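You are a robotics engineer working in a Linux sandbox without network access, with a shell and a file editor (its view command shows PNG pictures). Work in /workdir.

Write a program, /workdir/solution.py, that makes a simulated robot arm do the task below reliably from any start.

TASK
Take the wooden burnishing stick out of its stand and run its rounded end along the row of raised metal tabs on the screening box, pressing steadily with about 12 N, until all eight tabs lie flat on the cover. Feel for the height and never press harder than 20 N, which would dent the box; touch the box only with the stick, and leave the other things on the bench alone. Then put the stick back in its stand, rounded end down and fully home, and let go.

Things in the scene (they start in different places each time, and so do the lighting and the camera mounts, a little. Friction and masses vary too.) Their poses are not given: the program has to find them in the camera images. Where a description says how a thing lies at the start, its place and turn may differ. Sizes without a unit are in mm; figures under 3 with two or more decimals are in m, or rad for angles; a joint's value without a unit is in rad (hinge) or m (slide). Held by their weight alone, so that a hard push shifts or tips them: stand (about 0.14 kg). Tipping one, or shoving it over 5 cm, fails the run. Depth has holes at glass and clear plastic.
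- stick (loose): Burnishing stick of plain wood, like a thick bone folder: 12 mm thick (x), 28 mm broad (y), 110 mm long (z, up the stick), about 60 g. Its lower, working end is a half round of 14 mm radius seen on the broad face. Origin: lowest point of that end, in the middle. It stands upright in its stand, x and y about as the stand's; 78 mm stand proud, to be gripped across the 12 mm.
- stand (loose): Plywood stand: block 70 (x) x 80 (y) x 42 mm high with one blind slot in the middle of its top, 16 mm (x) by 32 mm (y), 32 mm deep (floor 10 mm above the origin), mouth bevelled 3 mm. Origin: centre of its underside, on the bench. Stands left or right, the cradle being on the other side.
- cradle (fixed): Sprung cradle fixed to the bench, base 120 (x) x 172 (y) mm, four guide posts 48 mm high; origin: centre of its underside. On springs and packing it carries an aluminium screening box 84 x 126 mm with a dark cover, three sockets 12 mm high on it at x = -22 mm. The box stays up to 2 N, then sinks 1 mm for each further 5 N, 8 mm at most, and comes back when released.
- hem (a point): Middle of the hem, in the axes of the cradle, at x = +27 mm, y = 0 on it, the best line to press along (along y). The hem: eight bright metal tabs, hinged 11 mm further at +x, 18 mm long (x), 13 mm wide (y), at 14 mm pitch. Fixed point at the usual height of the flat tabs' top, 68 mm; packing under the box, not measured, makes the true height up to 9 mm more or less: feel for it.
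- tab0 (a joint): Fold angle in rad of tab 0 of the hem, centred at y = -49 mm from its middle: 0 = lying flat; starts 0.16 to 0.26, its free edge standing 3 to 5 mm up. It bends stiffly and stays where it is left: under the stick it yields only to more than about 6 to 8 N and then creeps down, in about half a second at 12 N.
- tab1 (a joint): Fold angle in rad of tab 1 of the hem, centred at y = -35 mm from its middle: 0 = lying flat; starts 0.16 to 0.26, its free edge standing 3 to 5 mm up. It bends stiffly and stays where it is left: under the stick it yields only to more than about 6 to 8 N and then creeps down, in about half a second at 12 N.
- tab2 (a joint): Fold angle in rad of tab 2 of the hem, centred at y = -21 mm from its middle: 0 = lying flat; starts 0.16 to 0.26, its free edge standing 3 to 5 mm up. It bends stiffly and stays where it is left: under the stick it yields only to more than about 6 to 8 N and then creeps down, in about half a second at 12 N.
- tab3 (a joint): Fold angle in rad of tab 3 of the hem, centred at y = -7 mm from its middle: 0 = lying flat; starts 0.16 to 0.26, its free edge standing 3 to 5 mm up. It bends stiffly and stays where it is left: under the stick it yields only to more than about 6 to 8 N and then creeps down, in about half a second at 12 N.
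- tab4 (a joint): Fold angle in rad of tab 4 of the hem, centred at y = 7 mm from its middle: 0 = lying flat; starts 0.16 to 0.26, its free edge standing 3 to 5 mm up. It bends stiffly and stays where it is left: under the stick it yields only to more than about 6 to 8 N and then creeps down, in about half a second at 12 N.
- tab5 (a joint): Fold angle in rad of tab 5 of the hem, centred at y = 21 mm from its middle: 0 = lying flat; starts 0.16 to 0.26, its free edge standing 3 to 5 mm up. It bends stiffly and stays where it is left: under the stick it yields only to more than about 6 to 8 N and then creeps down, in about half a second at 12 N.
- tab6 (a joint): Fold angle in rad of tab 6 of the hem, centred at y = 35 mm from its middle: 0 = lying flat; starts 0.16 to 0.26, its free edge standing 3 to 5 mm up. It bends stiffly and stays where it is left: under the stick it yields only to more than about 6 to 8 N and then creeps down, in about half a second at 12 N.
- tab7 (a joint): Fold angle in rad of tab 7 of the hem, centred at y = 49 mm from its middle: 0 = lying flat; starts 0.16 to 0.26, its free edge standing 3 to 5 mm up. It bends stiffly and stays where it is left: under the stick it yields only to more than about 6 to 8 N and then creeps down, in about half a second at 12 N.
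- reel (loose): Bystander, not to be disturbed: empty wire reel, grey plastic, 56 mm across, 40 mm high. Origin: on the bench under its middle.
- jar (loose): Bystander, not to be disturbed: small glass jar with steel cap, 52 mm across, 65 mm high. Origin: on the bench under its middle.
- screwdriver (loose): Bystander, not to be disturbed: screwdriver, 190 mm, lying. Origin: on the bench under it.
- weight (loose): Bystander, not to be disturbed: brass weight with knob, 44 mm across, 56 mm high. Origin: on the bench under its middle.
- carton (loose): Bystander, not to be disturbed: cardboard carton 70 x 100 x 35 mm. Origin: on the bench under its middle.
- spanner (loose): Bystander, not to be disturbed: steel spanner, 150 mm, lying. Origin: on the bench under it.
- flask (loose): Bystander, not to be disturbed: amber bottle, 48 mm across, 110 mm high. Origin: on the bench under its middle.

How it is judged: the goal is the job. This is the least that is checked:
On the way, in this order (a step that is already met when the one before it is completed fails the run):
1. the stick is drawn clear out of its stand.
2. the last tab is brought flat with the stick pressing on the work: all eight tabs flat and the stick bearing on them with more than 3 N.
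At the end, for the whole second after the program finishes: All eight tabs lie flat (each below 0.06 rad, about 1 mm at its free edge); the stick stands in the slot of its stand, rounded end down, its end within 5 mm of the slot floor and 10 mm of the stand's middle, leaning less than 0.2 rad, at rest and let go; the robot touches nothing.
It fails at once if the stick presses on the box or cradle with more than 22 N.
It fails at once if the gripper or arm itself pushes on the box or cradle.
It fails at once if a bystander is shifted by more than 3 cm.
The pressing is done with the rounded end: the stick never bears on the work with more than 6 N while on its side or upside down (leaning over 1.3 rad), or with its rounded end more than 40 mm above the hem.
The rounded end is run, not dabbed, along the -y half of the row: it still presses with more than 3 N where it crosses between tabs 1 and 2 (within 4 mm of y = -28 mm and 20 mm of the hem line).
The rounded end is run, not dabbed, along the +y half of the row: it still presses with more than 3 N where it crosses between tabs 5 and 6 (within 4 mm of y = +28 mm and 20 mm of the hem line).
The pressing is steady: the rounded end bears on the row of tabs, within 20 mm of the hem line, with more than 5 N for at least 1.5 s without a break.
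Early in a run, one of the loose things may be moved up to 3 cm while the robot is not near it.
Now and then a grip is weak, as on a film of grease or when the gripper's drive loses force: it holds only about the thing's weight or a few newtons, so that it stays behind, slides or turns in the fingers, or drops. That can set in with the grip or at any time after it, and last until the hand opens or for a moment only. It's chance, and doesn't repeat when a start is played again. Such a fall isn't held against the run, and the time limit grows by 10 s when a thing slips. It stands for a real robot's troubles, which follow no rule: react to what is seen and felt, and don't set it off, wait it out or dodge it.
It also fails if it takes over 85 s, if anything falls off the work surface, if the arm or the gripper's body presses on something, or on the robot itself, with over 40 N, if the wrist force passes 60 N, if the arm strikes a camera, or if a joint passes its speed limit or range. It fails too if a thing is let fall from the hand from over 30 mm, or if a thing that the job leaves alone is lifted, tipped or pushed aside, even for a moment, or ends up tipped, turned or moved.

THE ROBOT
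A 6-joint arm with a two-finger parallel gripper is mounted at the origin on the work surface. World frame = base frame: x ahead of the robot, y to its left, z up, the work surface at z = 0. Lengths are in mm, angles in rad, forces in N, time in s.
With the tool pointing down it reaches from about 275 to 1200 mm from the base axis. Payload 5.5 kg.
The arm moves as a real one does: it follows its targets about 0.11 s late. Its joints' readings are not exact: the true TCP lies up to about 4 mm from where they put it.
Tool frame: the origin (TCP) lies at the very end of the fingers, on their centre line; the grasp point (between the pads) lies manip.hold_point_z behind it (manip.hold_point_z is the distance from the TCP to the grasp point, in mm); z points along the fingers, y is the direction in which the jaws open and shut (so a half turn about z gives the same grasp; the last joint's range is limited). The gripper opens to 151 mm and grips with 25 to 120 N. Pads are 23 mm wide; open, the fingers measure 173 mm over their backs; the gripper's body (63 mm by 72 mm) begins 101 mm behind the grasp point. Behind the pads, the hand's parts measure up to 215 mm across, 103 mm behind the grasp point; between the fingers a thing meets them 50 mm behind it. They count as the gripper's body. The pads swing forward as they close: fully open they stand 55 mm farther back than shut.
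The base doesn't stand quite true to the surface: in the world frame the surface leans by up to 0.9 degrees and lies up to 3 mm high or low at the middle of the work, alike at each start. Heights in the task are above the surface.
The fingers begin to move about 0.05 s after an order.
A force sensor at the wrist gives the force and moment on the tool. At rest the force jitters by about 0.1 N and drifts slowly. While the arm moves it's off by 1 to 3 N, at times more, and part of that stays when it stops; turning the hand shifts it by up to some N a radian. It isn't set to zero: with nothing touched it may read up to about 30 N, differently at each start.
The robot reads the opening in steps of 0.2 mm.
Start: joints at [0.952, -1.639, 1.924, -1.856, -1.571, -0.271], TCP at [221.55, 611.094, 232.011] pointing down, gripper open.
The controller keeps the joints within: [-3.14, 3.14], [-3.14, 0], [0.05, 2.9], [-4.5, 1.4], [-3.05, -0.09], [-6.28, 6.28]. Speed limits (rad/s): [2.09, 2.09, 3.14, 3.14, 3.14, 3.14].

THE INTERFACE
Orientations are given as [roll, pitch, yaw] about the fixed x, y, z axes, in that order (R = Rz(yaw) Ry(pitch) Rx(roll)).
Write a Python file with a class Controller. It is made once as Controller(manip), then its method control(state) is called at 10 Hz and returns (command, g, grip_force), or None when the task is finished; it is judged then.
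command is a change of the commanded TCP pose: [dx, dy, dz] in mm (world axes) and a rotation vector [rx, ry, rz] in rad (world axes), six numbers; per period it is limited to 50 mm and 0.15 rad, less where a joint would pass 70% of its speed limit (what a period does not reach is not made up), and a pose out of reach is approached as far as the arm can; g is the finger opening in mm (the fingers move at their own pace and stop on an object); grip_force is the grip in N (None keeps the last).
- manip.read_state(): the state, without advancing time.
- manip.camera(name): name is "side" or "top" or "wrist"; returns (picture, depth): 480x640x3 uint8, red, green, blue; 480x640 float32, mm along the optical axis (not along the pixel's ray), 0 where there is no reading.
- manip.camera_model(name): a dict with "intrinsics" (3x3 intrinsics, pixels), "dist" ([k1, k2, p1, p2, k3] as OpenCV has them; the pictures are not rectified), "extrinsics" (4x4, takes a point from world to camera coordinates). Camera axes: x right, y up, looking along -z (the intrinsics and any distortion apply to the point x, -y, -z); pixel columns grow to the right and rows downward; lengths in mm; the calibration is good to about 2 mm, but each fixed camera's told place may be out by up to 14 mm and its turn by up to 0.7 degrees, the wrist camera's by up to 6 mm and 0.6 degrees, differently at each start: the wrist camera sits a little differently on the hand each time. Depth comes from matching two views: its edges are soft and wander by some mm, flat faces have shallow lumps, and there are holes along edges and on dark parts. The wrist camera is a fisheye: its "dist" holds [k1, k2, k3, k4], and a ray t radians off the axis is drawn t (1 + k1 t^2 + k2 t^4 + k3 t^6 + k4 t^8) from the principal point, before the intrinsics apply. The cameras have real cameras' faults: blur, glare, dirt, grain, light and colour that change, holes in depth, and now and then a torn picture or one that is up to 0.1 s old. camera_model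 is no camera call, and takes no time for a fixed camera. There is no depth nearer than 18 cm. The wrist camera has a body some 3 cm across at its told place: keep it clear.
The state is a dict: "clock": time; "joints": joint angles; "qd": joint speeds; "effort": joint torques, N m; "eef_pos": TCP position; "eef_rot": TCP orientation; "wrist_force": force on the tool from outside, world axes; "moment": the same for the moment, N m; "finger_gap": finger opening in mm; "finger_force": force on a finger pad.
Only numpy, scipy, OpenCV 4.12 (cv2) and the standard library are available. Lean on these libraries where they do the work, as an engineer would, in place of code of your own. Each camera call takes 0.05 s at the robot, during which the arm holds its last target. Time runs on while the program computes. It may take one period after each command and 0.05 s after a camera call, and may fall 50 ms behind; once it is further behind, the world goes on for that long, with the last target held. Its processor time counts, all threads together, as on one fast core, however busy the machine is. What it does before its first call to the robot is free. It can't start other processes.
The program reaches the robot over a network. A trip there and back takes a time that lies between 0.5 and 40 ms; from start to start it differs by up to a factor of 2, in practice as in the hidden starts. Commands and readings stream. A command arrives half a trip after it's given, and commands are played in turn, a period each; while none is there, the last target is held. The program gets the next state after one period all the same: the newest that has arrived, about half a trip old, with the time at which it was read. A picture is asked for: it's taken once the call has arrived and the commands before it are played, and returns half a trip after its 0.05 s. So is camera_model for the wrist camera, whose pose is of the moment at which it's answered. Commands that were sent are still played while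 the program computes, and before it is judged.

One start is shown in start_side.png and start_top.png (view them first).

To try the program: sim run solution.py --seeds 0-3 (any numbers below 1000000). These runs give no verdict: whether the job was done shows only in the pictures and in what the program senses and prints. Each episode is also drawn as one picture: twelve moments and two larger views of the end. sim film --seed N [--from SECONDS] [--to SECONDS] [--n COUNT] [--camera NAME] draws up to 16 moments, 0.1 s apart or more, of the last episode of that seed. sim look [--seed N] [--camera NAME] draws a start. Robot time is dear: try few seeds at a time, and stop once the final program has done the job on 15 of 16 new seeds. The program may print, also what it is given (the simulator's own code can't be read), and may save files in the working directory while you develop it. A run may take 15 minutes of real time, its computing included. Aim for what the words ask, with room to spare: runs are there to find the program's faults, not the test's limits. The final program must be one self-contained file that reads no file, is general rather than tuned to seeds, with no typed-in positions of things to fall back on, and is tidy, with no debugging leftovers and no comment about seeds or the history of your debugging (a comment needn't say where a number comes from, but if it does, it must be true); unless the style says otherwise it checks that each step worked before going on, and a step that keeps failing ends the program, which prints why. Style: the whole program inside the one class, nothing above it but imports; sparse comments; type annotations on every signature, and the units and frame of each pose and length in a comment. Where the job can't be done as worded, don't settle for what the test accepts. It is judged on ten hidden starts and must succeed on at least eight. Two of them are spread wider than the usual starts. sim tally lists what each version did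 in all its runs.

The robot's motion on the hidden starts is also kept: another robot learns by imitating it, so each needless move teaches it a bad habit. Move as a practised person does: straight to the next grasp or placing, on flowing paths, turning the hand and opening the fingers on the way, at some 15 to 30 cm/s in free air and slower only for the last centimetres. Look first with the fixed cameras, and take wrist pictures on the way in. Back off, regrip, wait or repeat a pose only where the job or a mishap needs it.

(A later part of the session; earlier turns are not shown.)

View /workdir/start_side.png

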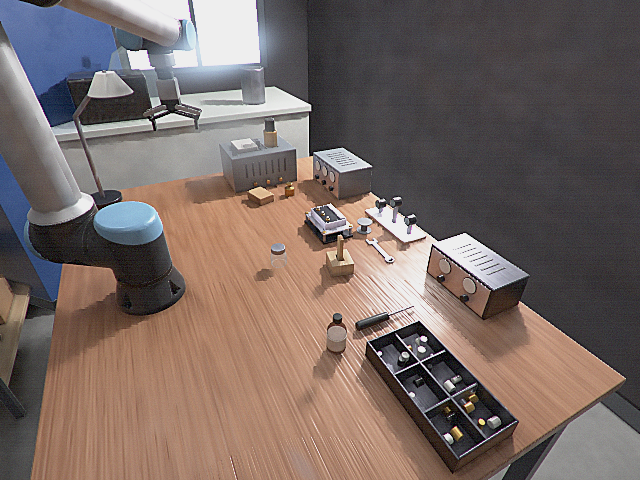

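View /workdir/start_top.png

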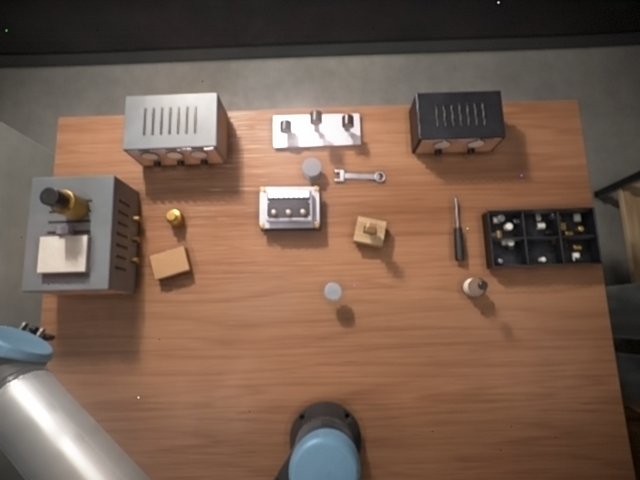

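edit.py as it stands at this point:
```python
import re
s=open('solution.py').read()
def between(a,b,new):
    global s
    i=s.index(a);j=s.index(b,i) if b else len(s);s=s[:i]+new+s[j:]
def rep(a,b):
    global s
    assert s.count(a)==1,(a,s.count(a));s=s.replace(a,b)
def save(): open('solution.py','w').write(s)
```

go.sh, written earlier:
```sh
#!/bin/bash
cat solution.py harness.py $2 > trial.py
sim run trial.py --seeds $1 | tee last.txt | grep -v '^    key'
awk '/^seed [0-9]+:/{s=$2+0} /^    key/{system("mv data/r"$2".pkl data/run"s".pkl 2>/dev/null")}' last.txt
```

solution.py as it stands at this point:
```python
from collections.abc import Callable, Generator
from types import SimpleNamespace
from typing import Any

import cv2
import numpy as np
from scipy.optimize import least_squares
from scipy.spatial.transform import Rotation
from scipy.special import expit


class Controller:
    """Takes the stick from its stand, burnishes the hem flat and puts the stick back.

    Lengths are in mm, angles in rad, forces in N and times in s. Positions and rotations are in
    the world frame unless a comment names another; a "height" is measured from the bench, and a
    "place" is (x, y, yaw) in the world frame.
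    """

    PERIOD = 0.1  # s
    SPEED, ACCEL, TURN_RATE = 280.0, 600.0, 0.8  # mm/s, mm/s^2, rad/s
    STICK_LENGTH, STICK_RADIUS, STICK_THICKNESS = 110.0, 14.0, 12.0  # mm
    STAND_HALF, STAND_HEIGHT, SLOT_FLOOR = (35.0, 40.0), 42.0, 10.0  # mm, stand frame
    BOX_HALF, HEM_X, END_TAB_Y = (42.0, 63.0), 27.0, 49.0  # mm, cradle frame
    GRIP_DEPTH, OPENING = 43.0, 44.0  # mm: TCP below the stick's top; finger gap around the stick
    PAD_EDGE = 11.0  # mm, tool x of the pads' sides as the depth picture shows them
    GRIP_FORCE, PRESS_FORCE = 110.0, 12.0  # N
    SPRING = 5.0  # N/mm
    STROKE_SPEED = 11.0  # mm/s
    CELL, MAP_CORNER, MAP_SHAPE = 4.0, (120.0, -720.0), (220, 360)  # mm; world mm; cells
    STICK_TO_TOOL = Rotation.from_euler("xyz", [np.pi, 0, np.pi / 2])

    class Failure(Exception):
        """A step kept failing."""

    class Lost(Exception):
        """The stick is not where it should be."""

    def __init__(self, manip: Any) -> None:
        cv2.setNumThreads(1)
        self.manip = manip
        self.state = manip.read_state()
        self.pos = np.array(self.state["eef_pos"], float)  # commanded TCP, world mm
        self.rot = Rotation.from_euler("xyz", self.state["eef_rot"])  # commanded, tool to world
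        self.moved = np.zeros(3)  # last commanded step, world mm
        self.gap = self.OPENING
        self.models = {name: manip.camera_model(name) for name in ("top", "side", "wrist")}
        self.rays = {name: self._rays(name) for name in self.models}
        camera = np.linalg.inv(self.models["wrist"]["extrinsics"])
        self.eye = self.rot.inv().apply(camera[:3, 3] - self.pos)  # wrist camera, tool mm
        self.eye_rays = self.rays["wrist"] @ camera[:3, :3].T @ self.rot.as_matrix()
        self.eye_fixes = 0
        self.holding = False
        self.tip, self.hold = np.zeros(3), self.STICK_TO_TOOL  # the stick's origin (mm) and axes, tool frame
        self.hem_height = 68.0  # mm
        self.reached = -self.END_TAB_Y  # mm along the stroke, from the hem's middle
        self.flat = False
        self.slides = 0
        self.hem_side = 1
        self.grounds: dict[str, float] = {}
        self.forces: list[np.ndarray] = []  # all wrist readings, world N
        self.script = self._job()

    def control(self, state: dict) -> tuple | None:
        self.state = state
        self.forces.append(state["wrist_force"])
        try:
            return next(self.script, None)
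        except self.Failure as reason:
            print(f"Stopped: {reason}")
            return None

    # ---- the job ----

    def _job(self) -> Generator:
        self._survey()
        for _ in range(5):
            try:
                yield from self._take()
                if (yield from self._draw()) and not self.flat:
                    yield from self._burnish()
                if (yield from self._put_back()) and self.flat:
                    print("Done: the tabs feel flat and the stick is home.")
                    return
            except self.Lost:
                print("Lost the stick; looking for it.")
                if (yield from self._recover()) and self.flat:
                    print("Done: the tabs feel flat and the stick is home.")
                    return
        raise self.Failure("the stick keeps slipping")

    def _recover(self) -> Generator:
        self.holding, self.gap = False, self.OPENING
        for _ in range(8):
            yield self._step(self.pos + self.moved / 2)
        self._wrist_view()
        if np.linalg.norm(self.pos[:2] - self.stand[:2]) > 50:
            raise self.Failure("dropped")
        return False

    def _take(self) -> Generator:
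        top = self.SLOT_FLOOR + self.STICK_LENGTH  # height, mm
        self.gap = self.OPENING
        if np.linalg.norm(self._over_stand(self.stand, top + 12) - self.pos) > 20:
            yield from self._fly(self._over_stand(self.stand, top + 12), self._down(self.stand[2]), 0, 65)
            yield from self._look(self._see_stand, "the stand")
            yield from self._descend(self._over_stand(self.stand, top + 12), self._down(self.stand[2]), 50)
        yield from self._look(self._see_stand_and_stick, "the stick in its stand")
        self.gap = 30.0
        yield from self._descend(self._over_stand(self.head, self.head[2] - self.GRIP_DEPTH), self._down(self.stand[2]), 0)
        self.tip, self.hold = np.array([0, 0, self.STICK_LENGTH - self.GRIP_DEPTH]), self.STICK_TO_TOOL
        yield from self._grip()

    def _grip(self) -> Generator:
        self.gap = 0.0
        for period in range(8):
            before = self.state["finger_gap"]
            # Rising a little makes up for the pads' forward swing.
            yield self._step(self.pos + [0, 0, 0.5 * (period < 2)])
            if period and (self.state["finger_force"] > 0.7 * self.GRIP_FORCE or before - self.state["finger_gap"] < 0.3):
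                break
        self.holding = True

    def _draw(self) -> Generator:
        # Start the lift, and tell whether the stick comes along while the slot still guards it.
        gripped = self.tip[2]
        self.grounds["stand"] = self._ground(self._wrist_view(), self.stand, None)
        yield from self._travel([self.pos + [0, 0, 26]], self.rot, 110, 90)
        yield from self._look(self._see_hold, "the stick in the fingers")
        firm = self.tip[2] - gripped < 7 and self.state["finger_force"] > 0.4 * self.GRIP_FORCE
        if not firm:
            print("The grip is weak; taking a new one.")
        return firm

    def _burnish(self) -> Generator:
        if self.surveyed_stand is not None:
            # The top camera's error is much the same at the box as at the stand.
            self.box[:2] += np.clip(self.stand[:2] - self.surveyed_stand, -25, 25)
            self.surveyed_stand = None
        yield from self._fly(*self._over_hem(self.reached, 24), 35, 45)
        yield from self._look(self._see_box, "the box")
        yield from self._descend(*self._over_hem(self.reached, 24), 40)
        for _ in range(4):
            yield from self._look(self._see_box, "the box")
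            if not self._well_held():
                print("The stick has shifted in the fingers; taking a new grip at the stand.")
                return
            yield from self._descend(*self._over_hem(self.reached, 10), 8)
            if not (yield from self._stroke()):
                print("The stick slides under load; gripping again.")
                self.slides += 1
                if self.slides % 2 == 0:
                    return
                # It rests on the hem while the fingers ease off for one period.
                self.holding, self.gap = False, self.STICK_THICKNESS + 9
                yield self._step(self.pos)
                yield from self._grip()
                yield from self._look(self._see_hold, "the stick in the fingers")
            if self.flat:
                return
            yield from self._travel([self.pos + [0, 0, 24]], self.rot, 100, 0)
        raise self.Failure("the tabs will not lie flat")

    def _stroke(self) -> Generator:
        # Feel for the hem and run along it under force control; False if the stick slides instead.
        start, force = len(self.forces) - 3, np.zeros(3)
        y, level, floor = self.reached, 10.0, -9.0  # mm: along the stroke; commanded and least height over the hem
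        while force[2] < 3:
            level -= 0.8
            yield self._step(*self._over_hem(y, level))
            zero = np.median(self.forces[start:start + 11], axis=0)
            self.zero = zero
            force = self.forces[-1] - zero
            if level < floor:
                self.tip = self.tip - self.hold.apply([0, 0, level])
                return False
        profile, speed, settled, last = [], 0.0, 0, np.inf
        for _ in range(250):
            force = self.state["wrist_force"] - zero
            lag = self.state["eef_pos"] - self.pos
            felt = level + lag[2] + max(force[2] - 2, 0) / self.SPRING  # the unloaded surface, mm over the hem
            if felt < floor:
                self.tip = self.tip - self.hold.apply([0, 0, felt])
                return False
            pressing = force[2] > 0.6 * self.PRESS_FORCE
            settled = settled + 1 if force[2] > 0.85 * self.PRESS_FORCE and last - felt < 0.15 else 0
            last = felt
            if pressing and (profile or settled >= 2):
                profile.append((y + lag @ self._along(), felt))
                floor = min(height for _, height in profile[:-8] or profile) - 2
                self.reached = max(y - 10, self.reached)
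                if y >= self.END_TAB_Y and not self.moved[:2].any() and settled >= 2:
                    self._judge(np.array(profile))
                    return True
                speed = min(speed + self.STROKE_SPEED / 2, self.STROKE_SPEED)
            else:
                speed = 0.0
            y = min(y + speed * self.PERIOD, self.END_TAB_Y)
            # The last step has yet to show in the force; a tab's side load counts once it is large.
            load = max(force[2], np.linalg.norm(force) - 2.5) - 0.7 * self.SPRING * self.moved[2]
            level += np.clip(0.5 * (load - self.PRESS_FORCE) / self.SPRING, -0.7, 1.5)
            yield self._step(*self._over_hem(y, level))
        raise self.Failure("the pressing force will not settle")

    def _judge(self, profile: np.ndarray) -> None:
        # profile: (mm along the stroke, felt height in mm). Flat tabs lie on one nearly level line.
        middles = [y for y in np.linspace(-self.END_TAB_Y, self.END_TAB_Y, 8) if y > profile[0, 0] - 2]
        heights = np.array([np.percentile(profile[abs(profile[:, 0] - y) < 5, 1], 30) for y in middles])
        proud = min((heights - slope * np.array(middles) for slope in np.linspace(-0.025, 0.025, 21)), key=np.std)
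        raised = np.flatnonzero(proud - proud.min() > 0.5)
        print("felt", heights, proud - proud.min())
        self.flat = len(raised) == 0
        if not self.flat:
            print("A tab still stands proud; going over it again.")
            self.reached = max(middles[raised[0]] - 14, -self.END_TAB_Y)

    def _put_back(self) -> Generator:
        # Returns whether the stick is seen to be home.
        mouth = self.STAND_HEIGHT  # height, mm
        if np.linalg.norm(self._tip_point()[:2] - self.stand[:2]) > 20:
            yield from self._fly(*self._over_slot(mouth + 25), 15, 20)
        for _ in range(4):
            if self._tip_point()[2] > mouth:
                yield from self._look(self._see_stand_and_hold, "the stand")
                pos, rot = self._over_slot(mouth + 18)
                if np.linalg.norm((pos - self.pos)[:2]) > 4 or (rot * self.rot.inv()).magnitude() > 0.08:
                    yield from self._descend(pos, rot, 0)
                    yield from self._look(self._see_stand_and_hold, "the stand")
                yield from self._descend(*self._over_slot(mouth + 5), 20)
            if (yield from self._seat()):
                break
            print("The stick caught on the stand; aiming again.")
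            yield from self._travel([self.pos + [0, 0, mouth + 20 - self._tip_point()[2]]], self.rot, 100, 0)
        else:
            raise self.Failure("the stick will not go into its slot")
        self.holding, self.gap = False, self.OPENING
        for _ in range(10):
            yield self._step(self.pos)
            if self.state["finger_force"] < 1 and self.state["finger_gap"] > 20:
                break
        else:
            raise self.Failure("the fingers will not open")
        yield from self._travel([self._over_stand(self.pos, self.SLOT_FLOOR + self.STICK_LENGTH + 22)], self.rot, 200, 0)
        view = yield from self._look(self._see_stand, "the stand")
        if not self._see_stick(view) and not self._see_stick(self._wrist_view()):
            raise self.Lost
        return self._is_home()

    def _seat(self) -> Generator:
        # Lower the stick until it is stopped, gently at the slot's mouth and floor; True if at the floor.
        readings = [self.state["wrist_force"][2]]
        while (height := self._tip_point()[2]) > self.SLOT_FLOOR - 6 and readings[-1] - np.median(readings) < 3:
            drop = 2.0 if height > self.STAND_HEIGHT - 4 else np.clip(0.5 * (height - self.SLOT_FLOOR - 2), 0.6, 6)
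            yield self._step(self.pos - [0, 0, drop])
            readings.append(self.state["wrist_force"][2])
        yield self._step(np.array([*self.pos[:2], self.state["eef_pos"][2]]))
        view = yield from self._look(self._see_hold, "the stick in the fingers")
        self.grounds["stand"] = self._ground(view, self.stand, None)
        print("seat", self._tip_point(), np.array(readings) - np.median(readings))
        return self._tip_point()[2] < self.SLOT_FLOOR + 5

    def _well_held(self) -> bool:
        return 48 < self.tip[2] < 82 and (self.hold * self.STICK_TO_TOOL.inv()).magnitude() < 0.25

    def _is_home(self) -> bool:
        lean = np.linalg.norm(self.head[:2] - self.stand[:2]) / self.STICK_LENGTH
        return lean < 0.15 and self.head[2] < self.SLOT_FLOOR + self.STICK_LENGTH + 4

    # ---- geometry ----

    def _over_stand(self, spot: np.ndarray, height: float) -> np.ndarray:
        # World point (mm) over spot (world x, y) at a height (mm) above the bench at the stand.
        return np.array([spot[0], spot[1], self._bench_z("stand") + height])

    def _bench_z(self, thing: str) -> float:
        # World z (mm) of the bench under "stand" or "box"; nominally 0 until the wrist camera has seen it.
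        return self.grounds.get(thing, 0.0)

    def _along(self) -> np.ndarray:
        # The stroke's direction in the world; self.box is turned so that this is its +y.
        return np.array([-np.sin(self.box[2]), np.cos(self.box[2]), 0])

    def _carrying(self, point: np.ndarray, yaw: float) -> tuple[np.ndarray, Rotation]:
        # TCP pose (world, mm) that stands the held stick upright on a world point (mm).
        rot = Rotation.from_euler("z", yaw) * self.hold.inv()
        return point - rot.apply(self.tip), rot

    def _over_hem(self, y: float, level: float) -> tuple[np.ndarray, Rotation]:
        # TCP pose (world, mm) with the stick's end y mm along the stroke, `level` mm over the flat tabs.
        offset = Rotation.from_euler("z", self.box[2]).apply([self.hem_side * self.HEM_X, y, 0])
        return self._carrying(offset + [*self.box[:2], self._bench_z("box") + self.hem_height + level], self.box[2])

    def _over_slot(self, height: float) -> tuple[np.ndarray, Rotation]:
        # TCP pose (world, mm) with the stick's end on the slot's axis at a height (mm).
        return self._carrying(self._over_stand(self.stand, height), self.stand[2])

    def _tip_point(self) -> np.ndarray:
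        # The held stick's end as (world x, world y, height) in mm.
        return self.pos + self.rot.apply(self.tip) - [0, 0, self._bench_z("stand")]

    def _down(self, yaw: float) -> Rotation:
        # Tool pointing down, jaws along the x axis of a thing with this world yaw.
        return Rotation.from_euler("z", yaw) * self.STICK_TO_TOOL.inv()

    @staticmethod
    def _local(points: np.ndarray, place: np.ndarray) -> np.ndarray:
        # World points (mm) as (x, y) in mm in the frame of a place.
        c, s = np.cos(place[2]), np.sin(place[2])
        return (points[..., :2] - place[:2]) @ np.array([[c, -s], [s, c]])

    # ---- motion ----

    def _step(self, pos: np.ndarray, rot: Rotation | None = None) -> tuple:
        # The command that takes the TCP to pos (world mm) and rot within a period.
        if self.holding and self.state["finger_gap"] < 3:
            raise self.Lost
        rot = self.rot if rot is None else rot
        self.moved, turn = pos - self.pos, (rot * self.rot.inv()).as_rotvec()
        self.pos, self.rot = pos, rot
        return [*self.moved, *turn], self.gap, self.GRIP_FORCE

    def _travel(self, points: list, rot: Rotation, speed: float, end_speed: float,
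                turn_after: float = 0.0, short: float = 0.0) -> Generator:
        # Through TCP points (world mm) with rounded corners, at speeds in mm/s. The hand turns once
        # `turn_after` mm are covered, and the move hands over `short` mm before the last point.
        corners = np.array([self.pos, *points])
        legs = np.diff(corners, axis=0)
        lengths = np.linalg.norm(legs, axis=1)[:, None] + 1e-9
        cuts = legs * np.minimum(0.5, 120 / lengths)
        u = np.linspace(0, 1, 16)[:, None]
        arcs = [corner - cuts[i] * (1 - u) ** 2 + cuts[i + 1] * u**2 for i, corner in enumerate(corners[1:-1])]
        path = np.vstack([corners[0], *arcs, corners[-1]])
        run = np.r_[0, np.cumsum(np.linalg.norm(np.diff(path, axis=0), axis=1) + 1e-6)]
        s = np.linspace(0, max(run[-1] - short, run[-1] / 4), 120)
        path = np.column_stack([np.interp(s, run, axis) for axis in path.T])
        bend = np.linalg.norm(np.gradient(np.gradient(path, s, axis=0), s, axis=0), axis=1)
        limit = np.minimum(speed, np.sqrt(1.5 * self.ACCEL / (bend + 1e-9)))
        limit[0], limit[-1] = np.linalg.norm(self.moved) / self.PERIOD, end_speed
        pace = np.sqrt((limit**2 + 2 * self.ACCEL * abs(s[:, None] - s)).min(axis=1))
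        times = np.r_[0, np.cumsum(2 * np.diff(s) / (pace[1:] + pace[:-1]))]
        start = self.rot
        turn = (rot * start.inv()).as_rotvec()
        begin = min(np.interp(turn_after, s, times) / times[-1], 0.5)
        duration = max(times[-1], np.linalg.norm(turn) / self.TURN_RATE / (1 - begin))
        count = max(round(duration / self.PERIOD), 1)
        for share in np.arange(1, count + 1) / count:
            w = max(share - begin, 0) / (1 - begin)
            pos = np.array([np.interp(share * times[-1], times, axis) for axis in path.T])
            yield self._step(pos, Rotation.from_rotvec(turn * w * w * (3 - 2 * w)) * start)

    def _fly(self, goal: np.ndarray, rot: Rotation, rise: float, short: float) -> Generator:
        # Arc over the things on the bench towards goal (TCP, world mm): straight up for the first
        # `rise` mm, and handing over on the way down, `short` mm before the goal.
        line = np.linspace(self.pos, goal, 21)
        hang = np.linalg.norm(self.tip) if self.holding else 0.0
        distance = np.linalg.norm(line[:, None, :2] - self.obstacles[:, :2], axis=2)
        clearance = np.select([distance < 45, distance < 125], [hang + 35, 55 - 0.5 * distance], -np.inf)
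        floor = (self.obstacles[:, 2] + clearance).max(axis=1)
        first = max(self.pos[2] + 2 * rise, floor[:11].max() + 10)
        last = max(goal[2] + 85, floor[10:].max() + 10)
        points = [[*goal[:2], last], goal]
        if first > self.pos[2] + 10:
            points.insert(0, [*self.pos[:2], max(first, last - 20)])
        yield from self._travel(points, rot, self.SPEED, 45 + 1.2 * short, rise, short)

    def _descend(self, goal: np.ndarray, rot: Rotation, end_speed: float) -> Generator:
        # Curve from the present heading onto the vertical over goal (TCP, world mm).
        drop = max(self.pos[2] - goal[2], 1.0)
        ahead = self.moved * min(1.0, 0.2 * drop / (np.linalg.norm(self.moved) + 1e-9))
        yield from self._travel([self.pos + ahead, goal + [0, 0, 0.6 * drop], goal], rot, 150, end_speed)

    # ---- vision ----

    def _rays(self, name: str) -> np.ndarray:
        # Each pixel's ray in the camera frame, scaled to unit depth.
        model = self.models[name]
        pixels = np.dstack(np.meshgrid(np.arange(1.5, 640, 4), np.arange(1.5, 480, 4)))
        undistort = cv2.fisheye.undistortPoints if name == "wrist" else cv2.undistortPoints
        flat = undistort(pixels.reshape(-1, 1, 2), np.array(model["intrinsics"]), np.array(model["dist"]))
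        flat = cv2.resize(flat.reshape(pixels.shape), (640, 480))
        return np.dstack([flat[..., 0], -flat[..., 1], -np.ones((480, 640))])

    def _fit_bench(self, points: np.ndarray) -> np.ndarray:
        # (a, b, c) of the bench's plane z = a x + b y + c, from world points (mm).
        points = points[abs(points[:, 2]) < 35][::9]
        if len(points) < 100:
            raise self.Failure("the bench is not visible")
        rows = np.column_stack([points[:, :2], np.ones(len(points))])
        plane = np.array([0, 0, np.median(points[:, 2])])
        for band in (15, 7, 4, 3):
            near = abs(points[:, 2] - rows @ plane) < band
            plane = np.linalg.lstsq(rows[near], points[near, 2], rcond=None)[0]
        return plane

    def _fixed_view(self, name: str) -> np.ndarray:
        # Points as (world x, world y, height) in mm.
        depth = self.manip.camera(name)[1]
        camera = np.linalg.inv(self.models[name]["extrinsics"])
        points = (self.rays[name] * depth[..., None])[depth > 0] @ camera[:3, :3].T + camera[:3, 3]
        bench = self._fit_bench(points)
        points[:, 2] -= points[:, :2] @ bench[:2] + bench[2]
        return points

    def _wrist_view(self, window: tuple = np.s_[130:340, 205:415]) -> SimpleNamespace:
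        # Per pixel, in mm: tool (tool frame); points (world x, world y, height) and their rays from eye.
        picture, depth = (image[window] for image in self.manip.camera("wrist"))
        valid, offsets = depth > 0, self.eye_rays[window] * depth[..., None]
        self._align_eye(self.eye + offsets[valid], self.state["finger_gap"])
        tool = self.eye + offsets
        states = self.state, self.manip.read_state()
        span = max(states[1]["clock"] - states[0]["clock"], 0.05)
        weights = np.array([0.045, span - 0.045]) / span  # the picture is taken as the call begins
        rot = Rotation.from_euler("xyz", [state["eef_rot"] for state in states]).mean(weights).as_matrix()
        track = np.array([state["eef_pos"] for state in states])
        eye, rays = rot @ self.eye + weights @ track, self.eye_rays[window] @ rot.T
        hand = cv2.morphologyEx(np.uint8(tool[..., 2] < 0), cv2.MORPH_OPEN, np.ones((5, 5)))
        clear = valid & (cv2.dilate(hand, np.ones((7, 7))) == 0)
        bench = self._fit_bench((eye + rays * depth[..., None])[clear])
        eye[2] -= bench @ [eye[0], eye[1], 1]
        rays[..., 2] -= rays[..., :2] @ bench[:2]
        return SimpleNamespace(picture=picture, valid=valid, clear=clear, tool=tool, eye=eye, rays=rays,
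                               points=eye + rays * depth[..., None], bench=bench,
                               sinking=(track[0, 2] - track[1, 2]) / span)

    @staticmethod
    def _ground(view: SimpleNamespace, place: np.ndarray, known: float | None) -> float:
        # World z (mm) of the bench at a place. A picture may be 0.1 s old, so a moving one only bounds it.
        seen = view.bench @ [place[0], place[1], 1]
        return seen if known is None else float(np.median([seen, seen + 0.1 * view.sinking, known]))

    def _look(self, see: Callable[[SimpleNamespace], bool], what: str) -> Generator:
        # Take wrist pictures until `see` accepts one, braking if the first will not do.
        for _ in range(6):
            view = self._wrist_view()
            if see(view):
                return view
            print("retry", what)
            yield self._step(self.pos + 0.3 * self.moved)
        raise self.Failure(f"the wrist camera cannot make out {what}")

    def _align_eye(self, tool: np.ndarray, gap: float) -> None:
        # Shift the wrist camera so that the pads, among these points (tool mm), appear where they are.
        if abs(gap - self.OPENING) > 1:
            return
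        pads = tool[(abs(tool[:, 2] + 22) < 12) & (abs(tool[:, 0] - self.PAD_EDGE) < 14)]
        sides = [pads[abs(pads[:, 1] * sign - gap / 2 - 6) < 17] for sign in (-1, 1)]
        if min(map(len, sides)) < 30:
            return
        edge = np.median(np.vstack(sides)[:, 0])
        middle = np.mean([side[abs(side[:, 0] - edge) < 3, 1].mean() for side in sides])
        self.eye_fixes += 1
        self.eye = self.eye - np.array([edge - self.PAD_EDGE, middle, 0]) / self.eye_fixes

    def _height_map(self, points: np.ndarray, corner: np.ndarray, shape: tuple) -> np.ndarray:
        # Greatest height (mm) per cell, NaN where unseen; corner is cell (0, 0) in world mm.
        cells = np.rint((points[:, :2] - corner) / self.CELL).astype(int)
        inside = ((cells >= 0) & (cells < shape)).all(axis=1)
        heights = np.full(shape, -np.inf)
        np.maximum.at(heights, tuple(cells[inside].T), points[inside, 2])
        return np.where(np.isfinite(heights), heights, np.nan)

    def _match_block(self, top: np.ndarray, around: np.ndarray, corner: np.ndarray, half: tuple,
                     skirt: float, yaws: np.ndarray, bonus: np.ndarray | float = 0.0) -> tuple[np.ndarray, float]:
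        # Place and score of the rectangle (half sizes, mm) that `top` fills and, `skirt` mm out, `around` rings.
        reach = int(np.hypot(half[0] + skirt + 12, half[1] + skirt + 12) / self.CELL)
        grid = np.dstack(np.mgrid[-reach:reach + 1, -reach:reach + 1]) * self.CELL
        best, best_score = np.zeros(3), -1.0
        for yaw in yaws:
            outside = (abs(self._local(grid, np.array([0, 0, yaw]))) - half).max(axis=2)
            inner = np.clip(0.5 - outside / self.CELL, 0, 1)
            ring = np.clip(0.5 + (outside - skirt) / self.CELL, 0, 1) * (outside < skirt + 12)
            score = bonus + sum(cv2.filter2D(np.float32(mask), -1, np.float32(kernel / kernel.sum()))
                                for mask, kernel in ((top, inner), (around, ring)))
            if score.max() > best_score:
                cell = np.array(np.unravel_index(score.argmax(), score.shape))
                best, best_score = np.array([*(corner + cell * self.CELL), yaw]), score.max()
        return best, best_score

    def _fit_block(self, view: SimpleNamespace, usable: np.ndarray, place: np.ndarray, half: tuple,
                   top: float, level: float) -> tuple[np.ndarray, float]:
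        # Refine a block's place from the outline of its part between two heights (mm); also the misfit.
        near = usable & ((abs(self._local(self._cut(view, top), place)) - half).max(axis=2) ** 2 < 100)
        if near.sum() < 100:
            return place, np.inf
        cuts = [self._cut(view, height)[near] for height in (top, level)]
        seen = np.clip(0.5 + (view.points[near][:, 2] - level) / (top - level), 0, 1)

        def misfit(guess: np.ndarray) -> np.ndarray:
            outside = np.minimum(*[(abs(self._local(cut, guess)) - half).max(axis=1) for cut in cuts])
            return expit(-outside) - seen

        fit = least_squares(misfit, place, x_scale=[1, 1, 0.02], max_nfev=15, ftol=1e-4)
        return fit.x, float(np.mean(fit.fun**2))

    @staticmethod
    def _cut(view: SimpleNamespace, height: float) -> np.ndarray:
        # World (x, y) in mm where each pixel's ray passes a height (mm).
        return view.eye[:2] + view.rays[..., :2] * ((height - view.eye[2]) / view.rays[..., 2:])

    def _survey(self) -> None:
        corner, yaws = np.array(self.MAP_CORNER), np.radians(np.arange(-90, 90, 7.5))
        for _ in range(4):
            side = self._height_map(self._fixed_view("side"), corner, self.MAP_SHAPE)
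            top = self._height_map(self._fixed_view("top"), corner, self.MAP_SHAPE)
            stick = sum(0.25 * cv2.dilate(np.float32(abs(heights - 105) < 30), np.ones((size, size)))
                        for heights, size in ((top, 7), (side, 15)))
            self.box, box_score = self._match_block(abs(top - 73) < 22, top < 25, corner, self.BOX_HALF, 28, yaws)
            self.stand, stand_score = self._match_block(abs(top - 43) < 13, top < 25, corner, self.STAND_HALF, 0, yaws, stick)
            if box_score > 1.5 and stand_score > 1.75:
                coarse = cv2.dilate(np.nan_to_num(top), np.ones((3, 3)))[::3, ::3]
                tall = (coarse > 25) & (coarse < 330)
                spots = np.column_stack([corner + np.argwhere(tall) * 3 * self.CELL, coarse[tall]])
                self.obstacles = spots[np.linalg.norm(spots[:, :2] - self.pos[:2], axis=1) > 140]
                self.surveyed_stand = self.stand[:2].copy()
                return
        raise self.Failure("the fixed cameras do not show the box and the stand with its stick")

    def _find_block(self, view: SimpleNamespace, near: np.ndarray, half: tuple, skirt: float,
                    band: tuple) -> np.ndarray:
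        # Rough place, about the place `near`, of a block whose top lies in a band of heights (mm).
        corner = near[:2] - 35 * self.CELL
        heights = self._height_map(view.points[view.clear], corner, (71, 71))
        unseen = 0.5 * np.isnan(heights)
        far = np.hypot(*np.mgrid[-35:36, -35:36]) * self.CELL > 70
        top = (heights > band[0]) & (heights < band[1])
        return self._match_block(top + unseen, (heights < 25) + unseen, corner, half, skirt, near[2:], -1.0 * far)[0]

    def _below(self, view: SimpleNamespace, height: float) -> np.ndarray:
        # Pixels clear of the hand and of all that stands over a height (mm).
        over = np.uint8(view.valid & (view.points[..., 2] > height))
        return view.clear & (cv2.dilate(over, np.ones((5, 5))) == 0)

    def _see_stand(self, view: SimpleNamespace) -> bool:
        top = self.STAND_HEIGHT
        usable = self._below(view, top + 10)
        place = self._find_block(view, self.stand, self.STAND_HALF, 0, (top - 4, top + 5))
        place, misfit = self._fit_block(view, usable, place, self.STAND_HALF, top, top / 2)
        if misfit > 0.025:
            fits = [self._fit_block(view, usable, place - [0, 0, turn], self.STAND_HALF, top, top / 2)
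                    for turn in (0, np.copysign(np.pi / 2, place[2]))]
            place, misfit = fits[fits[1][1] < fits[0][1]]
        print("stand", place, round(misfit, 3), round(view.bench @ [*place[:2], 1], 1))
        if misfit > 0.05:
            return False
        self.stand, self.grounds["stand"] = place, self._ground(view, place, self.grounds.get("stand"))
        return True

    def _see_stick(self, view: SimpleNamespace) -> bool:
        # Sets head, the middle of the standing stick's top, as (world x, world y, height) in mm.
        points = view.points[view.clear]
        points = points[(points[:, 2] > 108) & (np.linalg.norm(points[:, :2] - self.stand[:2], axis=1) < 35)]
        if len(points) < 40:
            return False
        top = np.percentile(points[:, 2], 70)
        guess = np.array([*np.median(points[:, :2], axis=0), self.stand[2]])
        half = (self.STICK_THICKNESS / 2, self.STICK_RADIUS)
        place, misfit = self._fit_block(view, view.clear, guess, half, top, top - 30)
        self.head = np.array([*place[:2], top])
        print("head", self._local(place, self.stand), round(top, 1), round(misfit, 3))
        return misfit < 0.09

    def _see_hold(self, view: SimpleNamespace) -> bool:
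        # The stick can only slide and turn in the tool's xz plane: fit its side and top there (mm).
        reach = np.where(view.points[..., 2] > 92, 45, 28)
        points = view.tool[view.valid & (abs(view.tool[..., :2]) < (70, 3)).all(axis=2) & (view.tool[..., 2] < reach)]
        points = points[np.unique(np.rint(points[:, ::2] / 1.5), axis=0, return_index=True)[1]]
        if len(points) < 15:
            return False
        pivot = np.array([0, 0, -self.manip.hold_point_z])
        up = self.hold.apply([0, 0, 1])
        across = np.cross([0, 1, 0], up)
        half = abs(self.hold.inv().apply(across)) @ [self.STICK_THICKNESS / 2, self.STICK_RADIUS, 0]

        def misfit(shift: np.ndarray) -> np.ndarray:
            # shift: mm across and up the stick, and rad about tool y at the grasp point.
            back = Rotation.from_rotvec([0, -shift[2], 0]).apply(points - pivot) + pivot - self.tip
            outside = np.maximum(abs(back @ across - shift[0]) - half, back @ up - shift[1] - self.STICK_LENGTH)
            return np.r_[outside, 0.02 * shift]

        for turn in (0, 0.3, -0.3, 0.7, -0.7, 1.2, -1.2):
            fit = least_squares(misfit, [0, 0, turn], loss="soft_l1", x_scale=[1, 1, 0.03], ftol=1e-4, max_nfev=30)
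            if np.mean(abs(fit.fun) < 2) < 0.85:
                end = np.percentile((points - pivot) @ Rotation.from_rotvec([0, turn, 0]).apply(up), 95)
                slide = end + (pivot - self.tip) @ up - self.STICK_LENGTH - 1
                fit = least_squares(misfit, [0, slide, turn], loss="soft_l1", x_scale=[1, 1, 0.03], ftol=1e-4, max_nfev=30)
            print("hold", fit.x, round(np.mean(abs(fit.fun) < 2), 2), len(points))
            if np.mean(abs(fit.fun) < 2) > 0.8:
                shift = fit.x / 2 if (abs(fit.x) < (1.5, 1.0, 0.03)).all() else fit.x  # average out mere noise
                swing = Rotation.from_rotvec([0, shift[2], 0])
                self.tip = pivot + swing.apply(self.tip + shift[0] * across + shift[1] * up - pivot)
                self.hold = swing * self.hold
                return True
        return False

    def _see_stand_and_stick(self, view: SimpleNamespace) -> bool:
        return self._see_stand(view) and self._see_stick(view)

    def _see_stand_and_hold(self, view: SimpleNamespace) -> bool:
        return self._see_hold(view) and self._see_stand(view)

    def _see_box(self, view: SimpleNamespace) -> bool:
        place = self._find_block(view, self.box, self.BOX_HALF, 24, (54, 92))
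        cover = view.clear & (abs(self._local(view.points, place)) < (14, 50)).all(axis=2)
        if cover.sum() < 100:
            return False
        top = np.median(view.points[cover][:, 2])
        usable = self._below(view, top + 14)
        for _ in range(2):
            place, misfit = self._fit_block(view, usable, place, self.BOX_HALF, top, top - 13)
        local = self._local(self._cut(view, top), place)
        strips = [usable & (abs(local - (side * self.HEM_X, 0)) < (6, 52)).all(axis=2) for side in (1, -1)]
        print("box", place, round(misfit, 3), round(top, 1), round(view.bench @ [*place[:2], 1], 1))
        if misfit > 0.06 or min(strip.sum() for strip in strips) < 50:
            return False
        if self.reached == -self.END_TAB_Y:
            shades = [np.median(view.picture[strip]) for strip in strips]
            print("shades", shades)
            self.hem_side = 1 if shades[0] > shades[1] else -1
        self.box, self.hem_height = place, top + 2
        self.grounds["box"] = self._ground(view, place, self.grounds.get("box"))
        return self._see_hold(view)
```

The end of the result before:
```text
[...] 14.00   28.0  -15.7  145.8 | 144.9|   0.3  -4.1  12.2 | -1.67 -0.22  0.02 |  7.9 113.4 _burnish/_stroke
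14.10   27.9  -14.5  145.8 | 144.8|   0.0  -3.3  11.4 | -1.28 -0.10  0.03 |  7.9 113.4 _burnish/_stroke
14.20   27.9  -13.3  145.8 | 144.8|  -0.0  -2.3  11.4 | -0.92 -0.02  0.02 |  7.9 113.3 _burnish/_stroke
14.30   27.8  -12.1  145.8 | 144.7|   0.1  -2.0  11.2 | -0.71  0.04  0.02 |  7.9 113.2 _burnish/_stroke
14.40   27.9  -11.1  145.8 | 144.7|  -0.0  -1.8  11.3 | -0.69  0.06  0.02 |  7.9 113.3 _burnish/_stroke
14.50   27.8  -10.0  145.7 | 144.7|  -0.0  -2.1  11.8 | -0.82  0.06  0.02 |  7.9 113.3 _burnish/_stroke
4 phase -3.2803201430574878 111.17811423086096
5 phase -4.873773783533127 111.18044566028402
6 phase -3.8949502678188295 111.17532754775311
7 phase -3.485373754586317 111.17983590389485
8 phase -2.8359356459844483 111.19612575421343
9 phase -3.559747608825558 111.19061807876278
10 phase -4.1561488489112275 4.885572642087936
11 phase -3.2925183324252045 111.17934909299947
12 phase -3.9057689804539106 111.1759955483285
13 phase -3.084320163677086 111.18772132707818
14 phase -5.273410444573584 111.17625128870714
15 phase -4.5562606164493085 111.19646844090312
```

```bash
cd /workdir; cp solution.py v3.py; cat > e3.py <<'E'
from edit import *
import edit
rep("    STROKE_SPEED = 11.0  # mm/s\n","    STROKE_START, STROKE_SPEED = -52.5, 10.0  # mm along the stroke from the hem's middle; mm/s\n")
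rep("self.reached = -self.END_TAB_Y  #","self.reached = self.STROKE_START  #")
rep("self.reached == -self.END_TAB_Y","self.reached == self.STROKE_START")
rep("        self.slides = 0\n","")
between("    def _job(","    def _grip(",'''    def _job(self) -> Generator:
        self._survey()
        lost = False
        for _ in range(7):
            try:
                if lost:
                    yield from self._recover()
                    lost = False
                yield from self._inspect_stand()
                if self.flat and self._is_home():
                    print("Done: the tabs feel flat and the stick is home.")
                    return
                if (yield from self._take()) and not self.flat:
                    yield from self._burnish()
                yield from self._put_back(self.stand[2])
            except self.Lost:
                print("Lost the stick; looking for it.")
                lost = True
        raise self.Failure("the stick keeps slipping")

    def _inspect_stand(self) -> Generator:
        hover, rot = self._over_stand(self.stand, self.HEAD_HEIGHT + 12), self._down(self.stand[2])
        if np.linalg.norm(hover - self.pos) > 25 or (rot * self.rot.inv()).magnitude() > 0.3:
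            yield from self._fly(hover, rot, 0, 65)
            yield from self._look(self._see_stand, self.Failure("the wrist camera does not show the stand"))
            yield from self._descend(self._over_stand(self.stand, self.HEAD_HEIGHT + 12), self._down(self.stand[2]), 70)
        yield from self._look(self._see_stand_and_stick, self.Lost())
        if self.surveyed_stand is not None:
            # The top camera's error is much the same everywhere.
            error = np.clip(self.stand[:2] - self.surveyed_stand, -25, 25)
            self.box[:2] += error
            self.obstacles[:, :2] += error / 2
            self.surveyed_stand = None

    def _take(self) -> Generator:
        # Grip and start the lift; True if the stick comes along, seen while the slot still guards it.
        self.gap = 30.0
        grasp = self._over_stand(self.head, self.head[2] - self.GRIP_DEPTH)
        yield from self._descend(grasp, self._down(self.stand[2]), 0)
        self.tip, self.hold = np.array([0, 0, self.REACH]), self.STICK_TO_TOOL
        yield from self._grip()
        view = yield from self._look(self._see_hold, self.Lost())
        self.grounds["stand"] = self._ground(view, self.stand, None)
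        self.grounds.setdefault("box", self._ground(view, self.box, None))
        gripped = self.tip[2]
        if not self._limp():
            yield from self._travel([self.pos + [0, 0, 26]], self.rot, 110, 90)
            yield from self._look_at_hold()
            if self.tip[2] - gripped < 2 and not self._limp():
                return True
        print("The grip is weak; taking a new one.")
        return False

''')
between("    def _draw(","    def _seat(",'''    def _burnish(self) -> Generator:
        # Ends with the tabs flat, or early if the stick needs a new grip at the stand.
        unseen = self.Failure("the wrist camera does not show the box and the stick")
        yield from self._fly(*self._over_hem(self.reached, 24), 35, 45)
        yield from self._look(self._see_box, unseen)
        yield from self._descend(*self._over_hem(self.reached, 24), 45)
        slides = 0
        for _ in range(5):
            reach = self.tip[2]
            yield from self._look(self._see_box, unseen)
            sliding = self._limp() or self.tip[2] > reach + 2
            if not sliding and not self._well_held() or self.tip[2] < 42:
                print("The stick has shifted in the fingers; taking a new grip at the stand.")
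                return
            yield from self._descend(*self._over_hem(self.reached, 11), 8)
            if not (yield from self._stroke()):
                print("The stick slides under load; gripping again.")
                slides += 1
                if slides > 2:
                    return
                # It rests on the hem while the fingers open for a moment.
                self.holding, self.gap = False, self.STICK_THICKNESS + 9 * slides
                for _ in range(slides):
                    yield self._step(self.pos)
                yield from self._grip()
                yield from self._look_at_hold()
            if self.flat:
                return
            yield from self._travel([self.pos + [0, 0, 20]], self.rot, 100, 0)
        raise self.Failure("the tabs will not lie flat")

    def _stroke(self) -> Generator:
        # Feel for the hem and run along it under force control; False if the stick slides instead.
        y, level = self.reached, 11.0  # mm along the stroke; commanded mm over the flat tabs
        floor = min(-8.0, self.REACH - self.tip[2])  # a level (mm) that only a sliding stick reaches
        start, force = len(self.forces) - 2, np.zeros(3)
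        free = np.median(self.forces[start - 10:start], axis=0)
        while force[2] < 3 and level > floor:
            level -= 0.8
            yield self._step(*self._over_hem(y, level))
            zero = np.clip(np.median(self.forces[start:start + 9], axis=0), free - 2, free + 2)
            self.zero = zero
            force = self.forces[-1] - zero
        profile, felts, speed = [], [np.inf] * 2, 0.0
        for _ in range(250):
            force, lag = self.forces[-1] - zero, self.state["eef_pos"] - self.pos
            felt = level + lag[2] + max(force[2] - 2, 0) / self.SPRING  # level of the surface, unloaded
            felts.append(felt)
            if felt < floor:
                self.tip = self.tip - self.hold.apply([0, 0, felt])
                self._feels_flat(profile[:-3])
                return False
            settled = force[2] > 0.9 * self.PRESS_FORCE and felts[-3] - felt < 0.1
            if force[2] > 0.65 * self.PRESS_FORCE and (profile or settled):
                profile.append((y + lag @ self._along(), felt))
                floor = min(height for _, height in profile[:-8] or profile[:1]) - 1.5
                self.reached = max(y - 14, self.reached)
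                if settled and profile[-1][0] > self.END_TAB_Y - 1:
                    self.flat = self._feels_flat(profile)
                    return True
                speed = min(speed + self.STROKE_SPEED / 2, self.STROKE_SPEED)
            else:
                speed = 0.0
            y = min(y + speed * self.PERIOD, self.END_TAB_Y + 1)
            # The last step has yet to show in the force; a tab's side load counts once it is large.
            load = max(force[2], np.linalg.norm(force) - 2.5) - 0.6 * self.SPRING * self.moved[2]
            level += np.clip(0.65 * (load - self.PRESS_FORCE) / self.SPRING, -0.7, 1.5)
            yield self._step(*self._over_hem(y, level))
        raise self.Failure("the pressing force will not settle")

    def _feels_flat(self, profile: list) -> bool:
        # profile: (mm along the stroke, felt level in mm). Flat tabs lie on one nearly level line.
        if not profile:
            return False
        along, felt = np.array(profile).T
        spots = np.linspace(-self.END_TAB_Y, self.END_TAB_Y, 8) - 3  # where the end touches one tab only
        spots = spots[(spots > along[0] - 2) & (spots < along[-1])]
        if len(spots) == 0:
            return False
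        levels = np.array([np.percentile(felt[abs(along - y) < 4.5], 30) for y in spots])
        proud = min((levels - slope * spots for slope in np.linspace(-0.025, 0.025, 21)), key=np.std)
        raised = spots[proud - proud.min() > 0.5]
        print("felt", round(levels[0], 1), proud - proud.min())
        if len(raised):
            print("A tab still stands proud; going over it again.")
            self.reached = max(raised[0] - 14, self.STROKE_START)
        return len(raised) == 0

    def _put_back(self, yaw: float) -> Generator:
        # yaw: the stick's world yaw in the slot, the stand's own or half a turn from it.
        mouth, turn = self.STAND_HEIGHT, yaw - self.stand[2]
        unseen = self.Failure("the wrist camera does not show the stand and the stick")
        if np.linalg.norm(self._tip_point()[:2] - self.stand[:2]) > 20 or self._tip_point()[2] > mouth + 40:
            yield from self._fly(*self._over_slot(mouth + 25, turn), 20, 15)
        for _ in range(4):
            if self._tip_point()[2] > mouth:
                yield from self._look(self._see_stand_and_hold, unseen)
                pos, rot = self._over_slot(mouth + 18, turn)
                if np.linalg.norm((pos - self.pos)[:2]) > 5 or (rot * self.rot.inv()).magnitude() > 0.08:
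                    yield from self._descend(pos, rot, 0)
                    yield from self._look(self._see_stand_and_hold, unseen)
                yield from self._descend(*self._over_slot(mouth + 5, turn), 25)
            if (yield from self._seat()):
                break
            print("The stick caught on the stand; aiming again.")
            yield from self._travel([self.pos + [0, 0, mouth + 20 - self._tip_point()[2]]], self.rot, 100, 0)
        else:
            raise self.Failure("the stick will not go into its slot")
        self.holding, self.gap, shut = False, self.OPENING, self.state["finger_gap"]
        for _ in range(10):
            yield self._step(self.pos)
            if self.state["finger_gap"] > shut + 9:
                break
        else:
            raise self.Failure("the fingers will not open")
        yield from self._travel([self._over_stand(self.pos, self.HEAD_HEIGHT + 22)], self.rot, 200, 0)

''')
rep("drop = 2.0 if height > self.STAND_HEIGHT - 4 else np.clip(0.5 * (height - self.SLOT_FLOOR - 2), 0.6, 6)","drop = 2.5 if height > self.STAND_HEIGHT - 5 else np.clip(0.5 * (height - self.SLOT_FLOOR), 0.5, 4)")
rep('''        view = yield from self._look(self._see_hold, "the stick in the fingers")
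''','''        view = yield from self._look_at_hold()
''')
rep('print("seat", self._tip_point(), np.array(readings) - np.median(readings))','print("seat", self._tip_point(), np.array(readings[-3:]) - np.median(readings))')
rep("    def _well_held(",'''    def _limp(self) -> bool:
        return self.state["finger_force"] < 0.3 * self.GRIP_FORCE

    def _well_held(''')
rep("self.SLOT_FLOOR + self.STICK_LENGTH + 4","self.HEAD_HEIGHT + 4")
rep("    PAD_EDGE =","    HEAD_HEIGHT = SLOT_FLOOR + STICK_LENGTH  # mm, of the stick's top when it is home\n    REACH = STICK_LENGTH - GRIP_DEPTH  # mm, tool z of the stick's end when it is well held\n    PAD_EDGE =")
rep("what: str) -> Generator:","otherwise: Exception) -> Generator:")
rep('print("retry", what)','print("retry", see.__name__)')
rep('''raise self.Failure(f"the wrist camera cannot make out {what}")
''','''raise otherwise

    def _look_at_hold(self) -> Generator:
        return self._look(self._see_hold, self.Failure("the wrist camera does not show the held stick"))
''')
rep("rot, 150, end_speed)","rot, 115, end_speed)")
rep("seen + 0.1 * view","seen + 0.11 * view")
rep("                self.obstacles = spots[","                spots[np.linalg.norm(spots[:, :2] - self.stand[:2], axis=1) < 40, 2] = self.STAND_HEIGHT\n                self.obstacles = spots[")
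# orientation by Euler angles: no winding of the last joint
between("        start = self.rot\n","        count = max",'''        # Yaw and tilt are blended separately, which keeps the last joint from winding up.
        start, end = ((each * self.STICK_TO_TOOL).as_euler("xyz") for each in (self.rot, rot))
        tilt = max(abs(start[0]), abs(end[0]))
        sweep = np.linalg.norm((end - start) * (2, 2, 1 + tilt / 2))  # rad; a tilted hand swings the wrist wide
        begin = min(np.interp(turn_after, s, times) / times[-1], 0.5)
        duration = max(times[-1], sweep / self.TURN_RATE / (1 - begin))
''')
rep("            yield self._step(pos, Rotation.from_rotvec(turn * w * w * (3 - 2 * w)) * start)",'''            angles = start + (end - start) * w * w * (3 - 2 * w)
            yield self._step(pos, Rotation.from_euler("xyz", angles) * self.STICK_TO_TOOL.inv())''')
rep("    # ---- geometry ----",'''    # ---- a dropped stick ----

    def _recover(self) -> Generator:
        spot = self.state["eef_pos"]
        self.holding, self.gap = False, self.OPENING
        while np.linalg.norm(self.moved) > 5:
            yield self._step(self.pos + 0.6 * self.moved)
        rot = self._down((self.rot * self.STICK_TO_TOOL).as_euler("xyz")[2])
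        for h in (210, 140):
            yield from self._travel([self._over_stand(spot - rot.apply([80, 0, 0]), h)], rot, 150, 0)
            for _ in range(2):
                yield self._step(self.pos)
                yield self._step(self.pos)
                self._wrist_view()
        raise self.Failure("dropped")

    # ---- geometry ----''')
save()
E
python3 e3.py
cat > sab_drop.py <<'E'
    def _tamper(s,st,r):
        if r is None: return r
        b=s.__dict__.setdefault('sab',{'n':0,'t':None})
        k=int(abs(s.rec['models']['top']['extrinsics'][0][3])*1000)
        rng=np.random.default_rng(k);leg=('_burnish/_fly','_burnish/_fly','_put_back/_fly')[rng.integers(3)];at=rng.integers(3,17)
        if s._where().startswith(leg): b['n']+=1
        if b['n']==at and b['t'] is None: b['t']=st['clock'];print('SAB drop',leg,at,st['clock'],st['eef_pos'])
        if b['t'] is not None and st['clock']<b['t']+.35: return r[0],13,r[2]
        return r
E
./go.sh 0-5 sab_drop.py | grep -v -e shades -e '  hold' -e '  stand' -e '  box' -e '  head'| cut -c1-200
```

```text
seed 0: ran (11.28 s, 0.4 s of it while the program computed)
  peaks (forces smoothed over 0.04 s; joint_speed as a share of its limit): {'wrist_N': 7.69, 'joint_speed': 0.53}
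  printed:
    SAB drop _burnish/_fly 7 6.0667 [475.623 -33.688 198.171]
    Lost the stick; looking for it.
    Stopped: dropped
seed 1: ran (10.38 s, 0.39 s of it while the program computed)
  peaks (forces smoothed over 0.04 s; joint_speed as a share of its limit): {'wrist_N': 8.23, 'joint_speed': 0.26}
  printed:
    SAB drop _burnish/_fly 15 5.8667 [541.044  60.086 239.795]
    Lost the stick; looking for it.
    Stopped: dropped
seed 2: ran (22.28 s, 0.36 s of it while the program computed)
  peaks (forces smoothed over 0.04 s; joint_speed as a share of its limit): {'wrist_N': 13.84, 'joint_speed': 0.29}
  printed:
    felt -0.5 [0.034 0.055 0.058 0.062 0.064 0.043 0.009 0.   ]
    Traceback (most recent call last):
      File "/workdir/trial.py", line 679, in control
        try: r=s._tamper(st,super().control(st))
                            ~~~~~~~~~~~~~~~^^^^
      File "/workdir/trial.py", line 69, in control
        return next(self.script, None)
      File "/workdir/trial.py", line 90, in _job
        yield from self._put_back(self.stand[2])
      File "/workdir/trial.py", line 232, in _put_back
        yield from self._fly(*self._over_slot(mouth + 25, turn), 20, 15)
                              ~~~~~~~~~~~~~~~^^^^^^^^^^^^^^^^^^
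    TypeError: Controller._over_slot() takes 2 positional arguments but 3 were given
    
seed 3: ran (10.77 s, 0.38 s of it while the program computed)
  peaks (forces smoothed over 0.04 s; joint_speed as a share of its limit): {'wrist_N': 7.87, 'joint_speed': 0.29}
  printed:
    SAB drop _burnish/_fly 10 6.2583 [515.068  52.446 233.062]
    Lost the stick; looking for it.
    Stopped: dropped
seed 4: ran (11.89 s, 0.37 s of it while the program computed)
  peaks (forces smoothed over 0.04 s; joint_speed as a share of its limit): {'wrist_N': 6.92, 'joint_speed': 0.29}
  printed:
    SAB drop _burnish/_fly 5 6.5583 [ 649.614 -199.523  153.341]
    Lost the stick; looking for it.
    Stopped: dropped
seed 5: ran (31.83 s, 0.35 s of it while the program computed)
  peaks (forces smoothed over 0.04 s; joint_speed as a share of its limit): {'wrist_N': 12.73, 'joint_speed': 0.27}
  printed:
    The grip is weak; taking a new one.
    seat [458.296 284.581  11.206] [0.049 0.158 0.229]
    The grip is weak; taking a new one.
    seat [458.515 285.981  11.102] [-0.04  -0.054  0.125]
    felt -1.5 [0.009 0.    0.002 0.006 0.027 0.057 0.03  0.079]
    Traceback (most recent call last):
      File "/workdir/trial.py", line 679, in control
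        try: r=s._tamper(st,super().control(st))
                            ~~~~~~~~~~~~~~~^^^^
      File "/workdir/trial.py", line 69, in control
        return next(self.script, None)
      File "/workdir/trial.py", line 90, in _job
        yield from self._put_back(self.stand[2])
      File "/workdir/trial.py", line 232, in _put_back
        yield from self._fly(*self._over_slot(mouth + 25, turn), 20, 15)
                              ~~~~~~~~~~~~~~~^^^^^^^^^^^^^^^^^^
    TypeError: Controller._over_slot() takes 2 positional arguments but 3 were given
    
seed 0 drawn, picture: /workdir/pics/film_36_0.png
seed 1 drawn, picture: /workdir/pics/film_36_1.png
seed 2 drawn, picture: /workdir/pics/film_36_2.png
seed 3 drawn, picture: /workdir/pics/film_36_3.png
seed 4 drawn, picture: /workdir/pics/film_36_4.png
seed 5 drawn, picture: /workdir/pics/film_36_5.png
6 run
```

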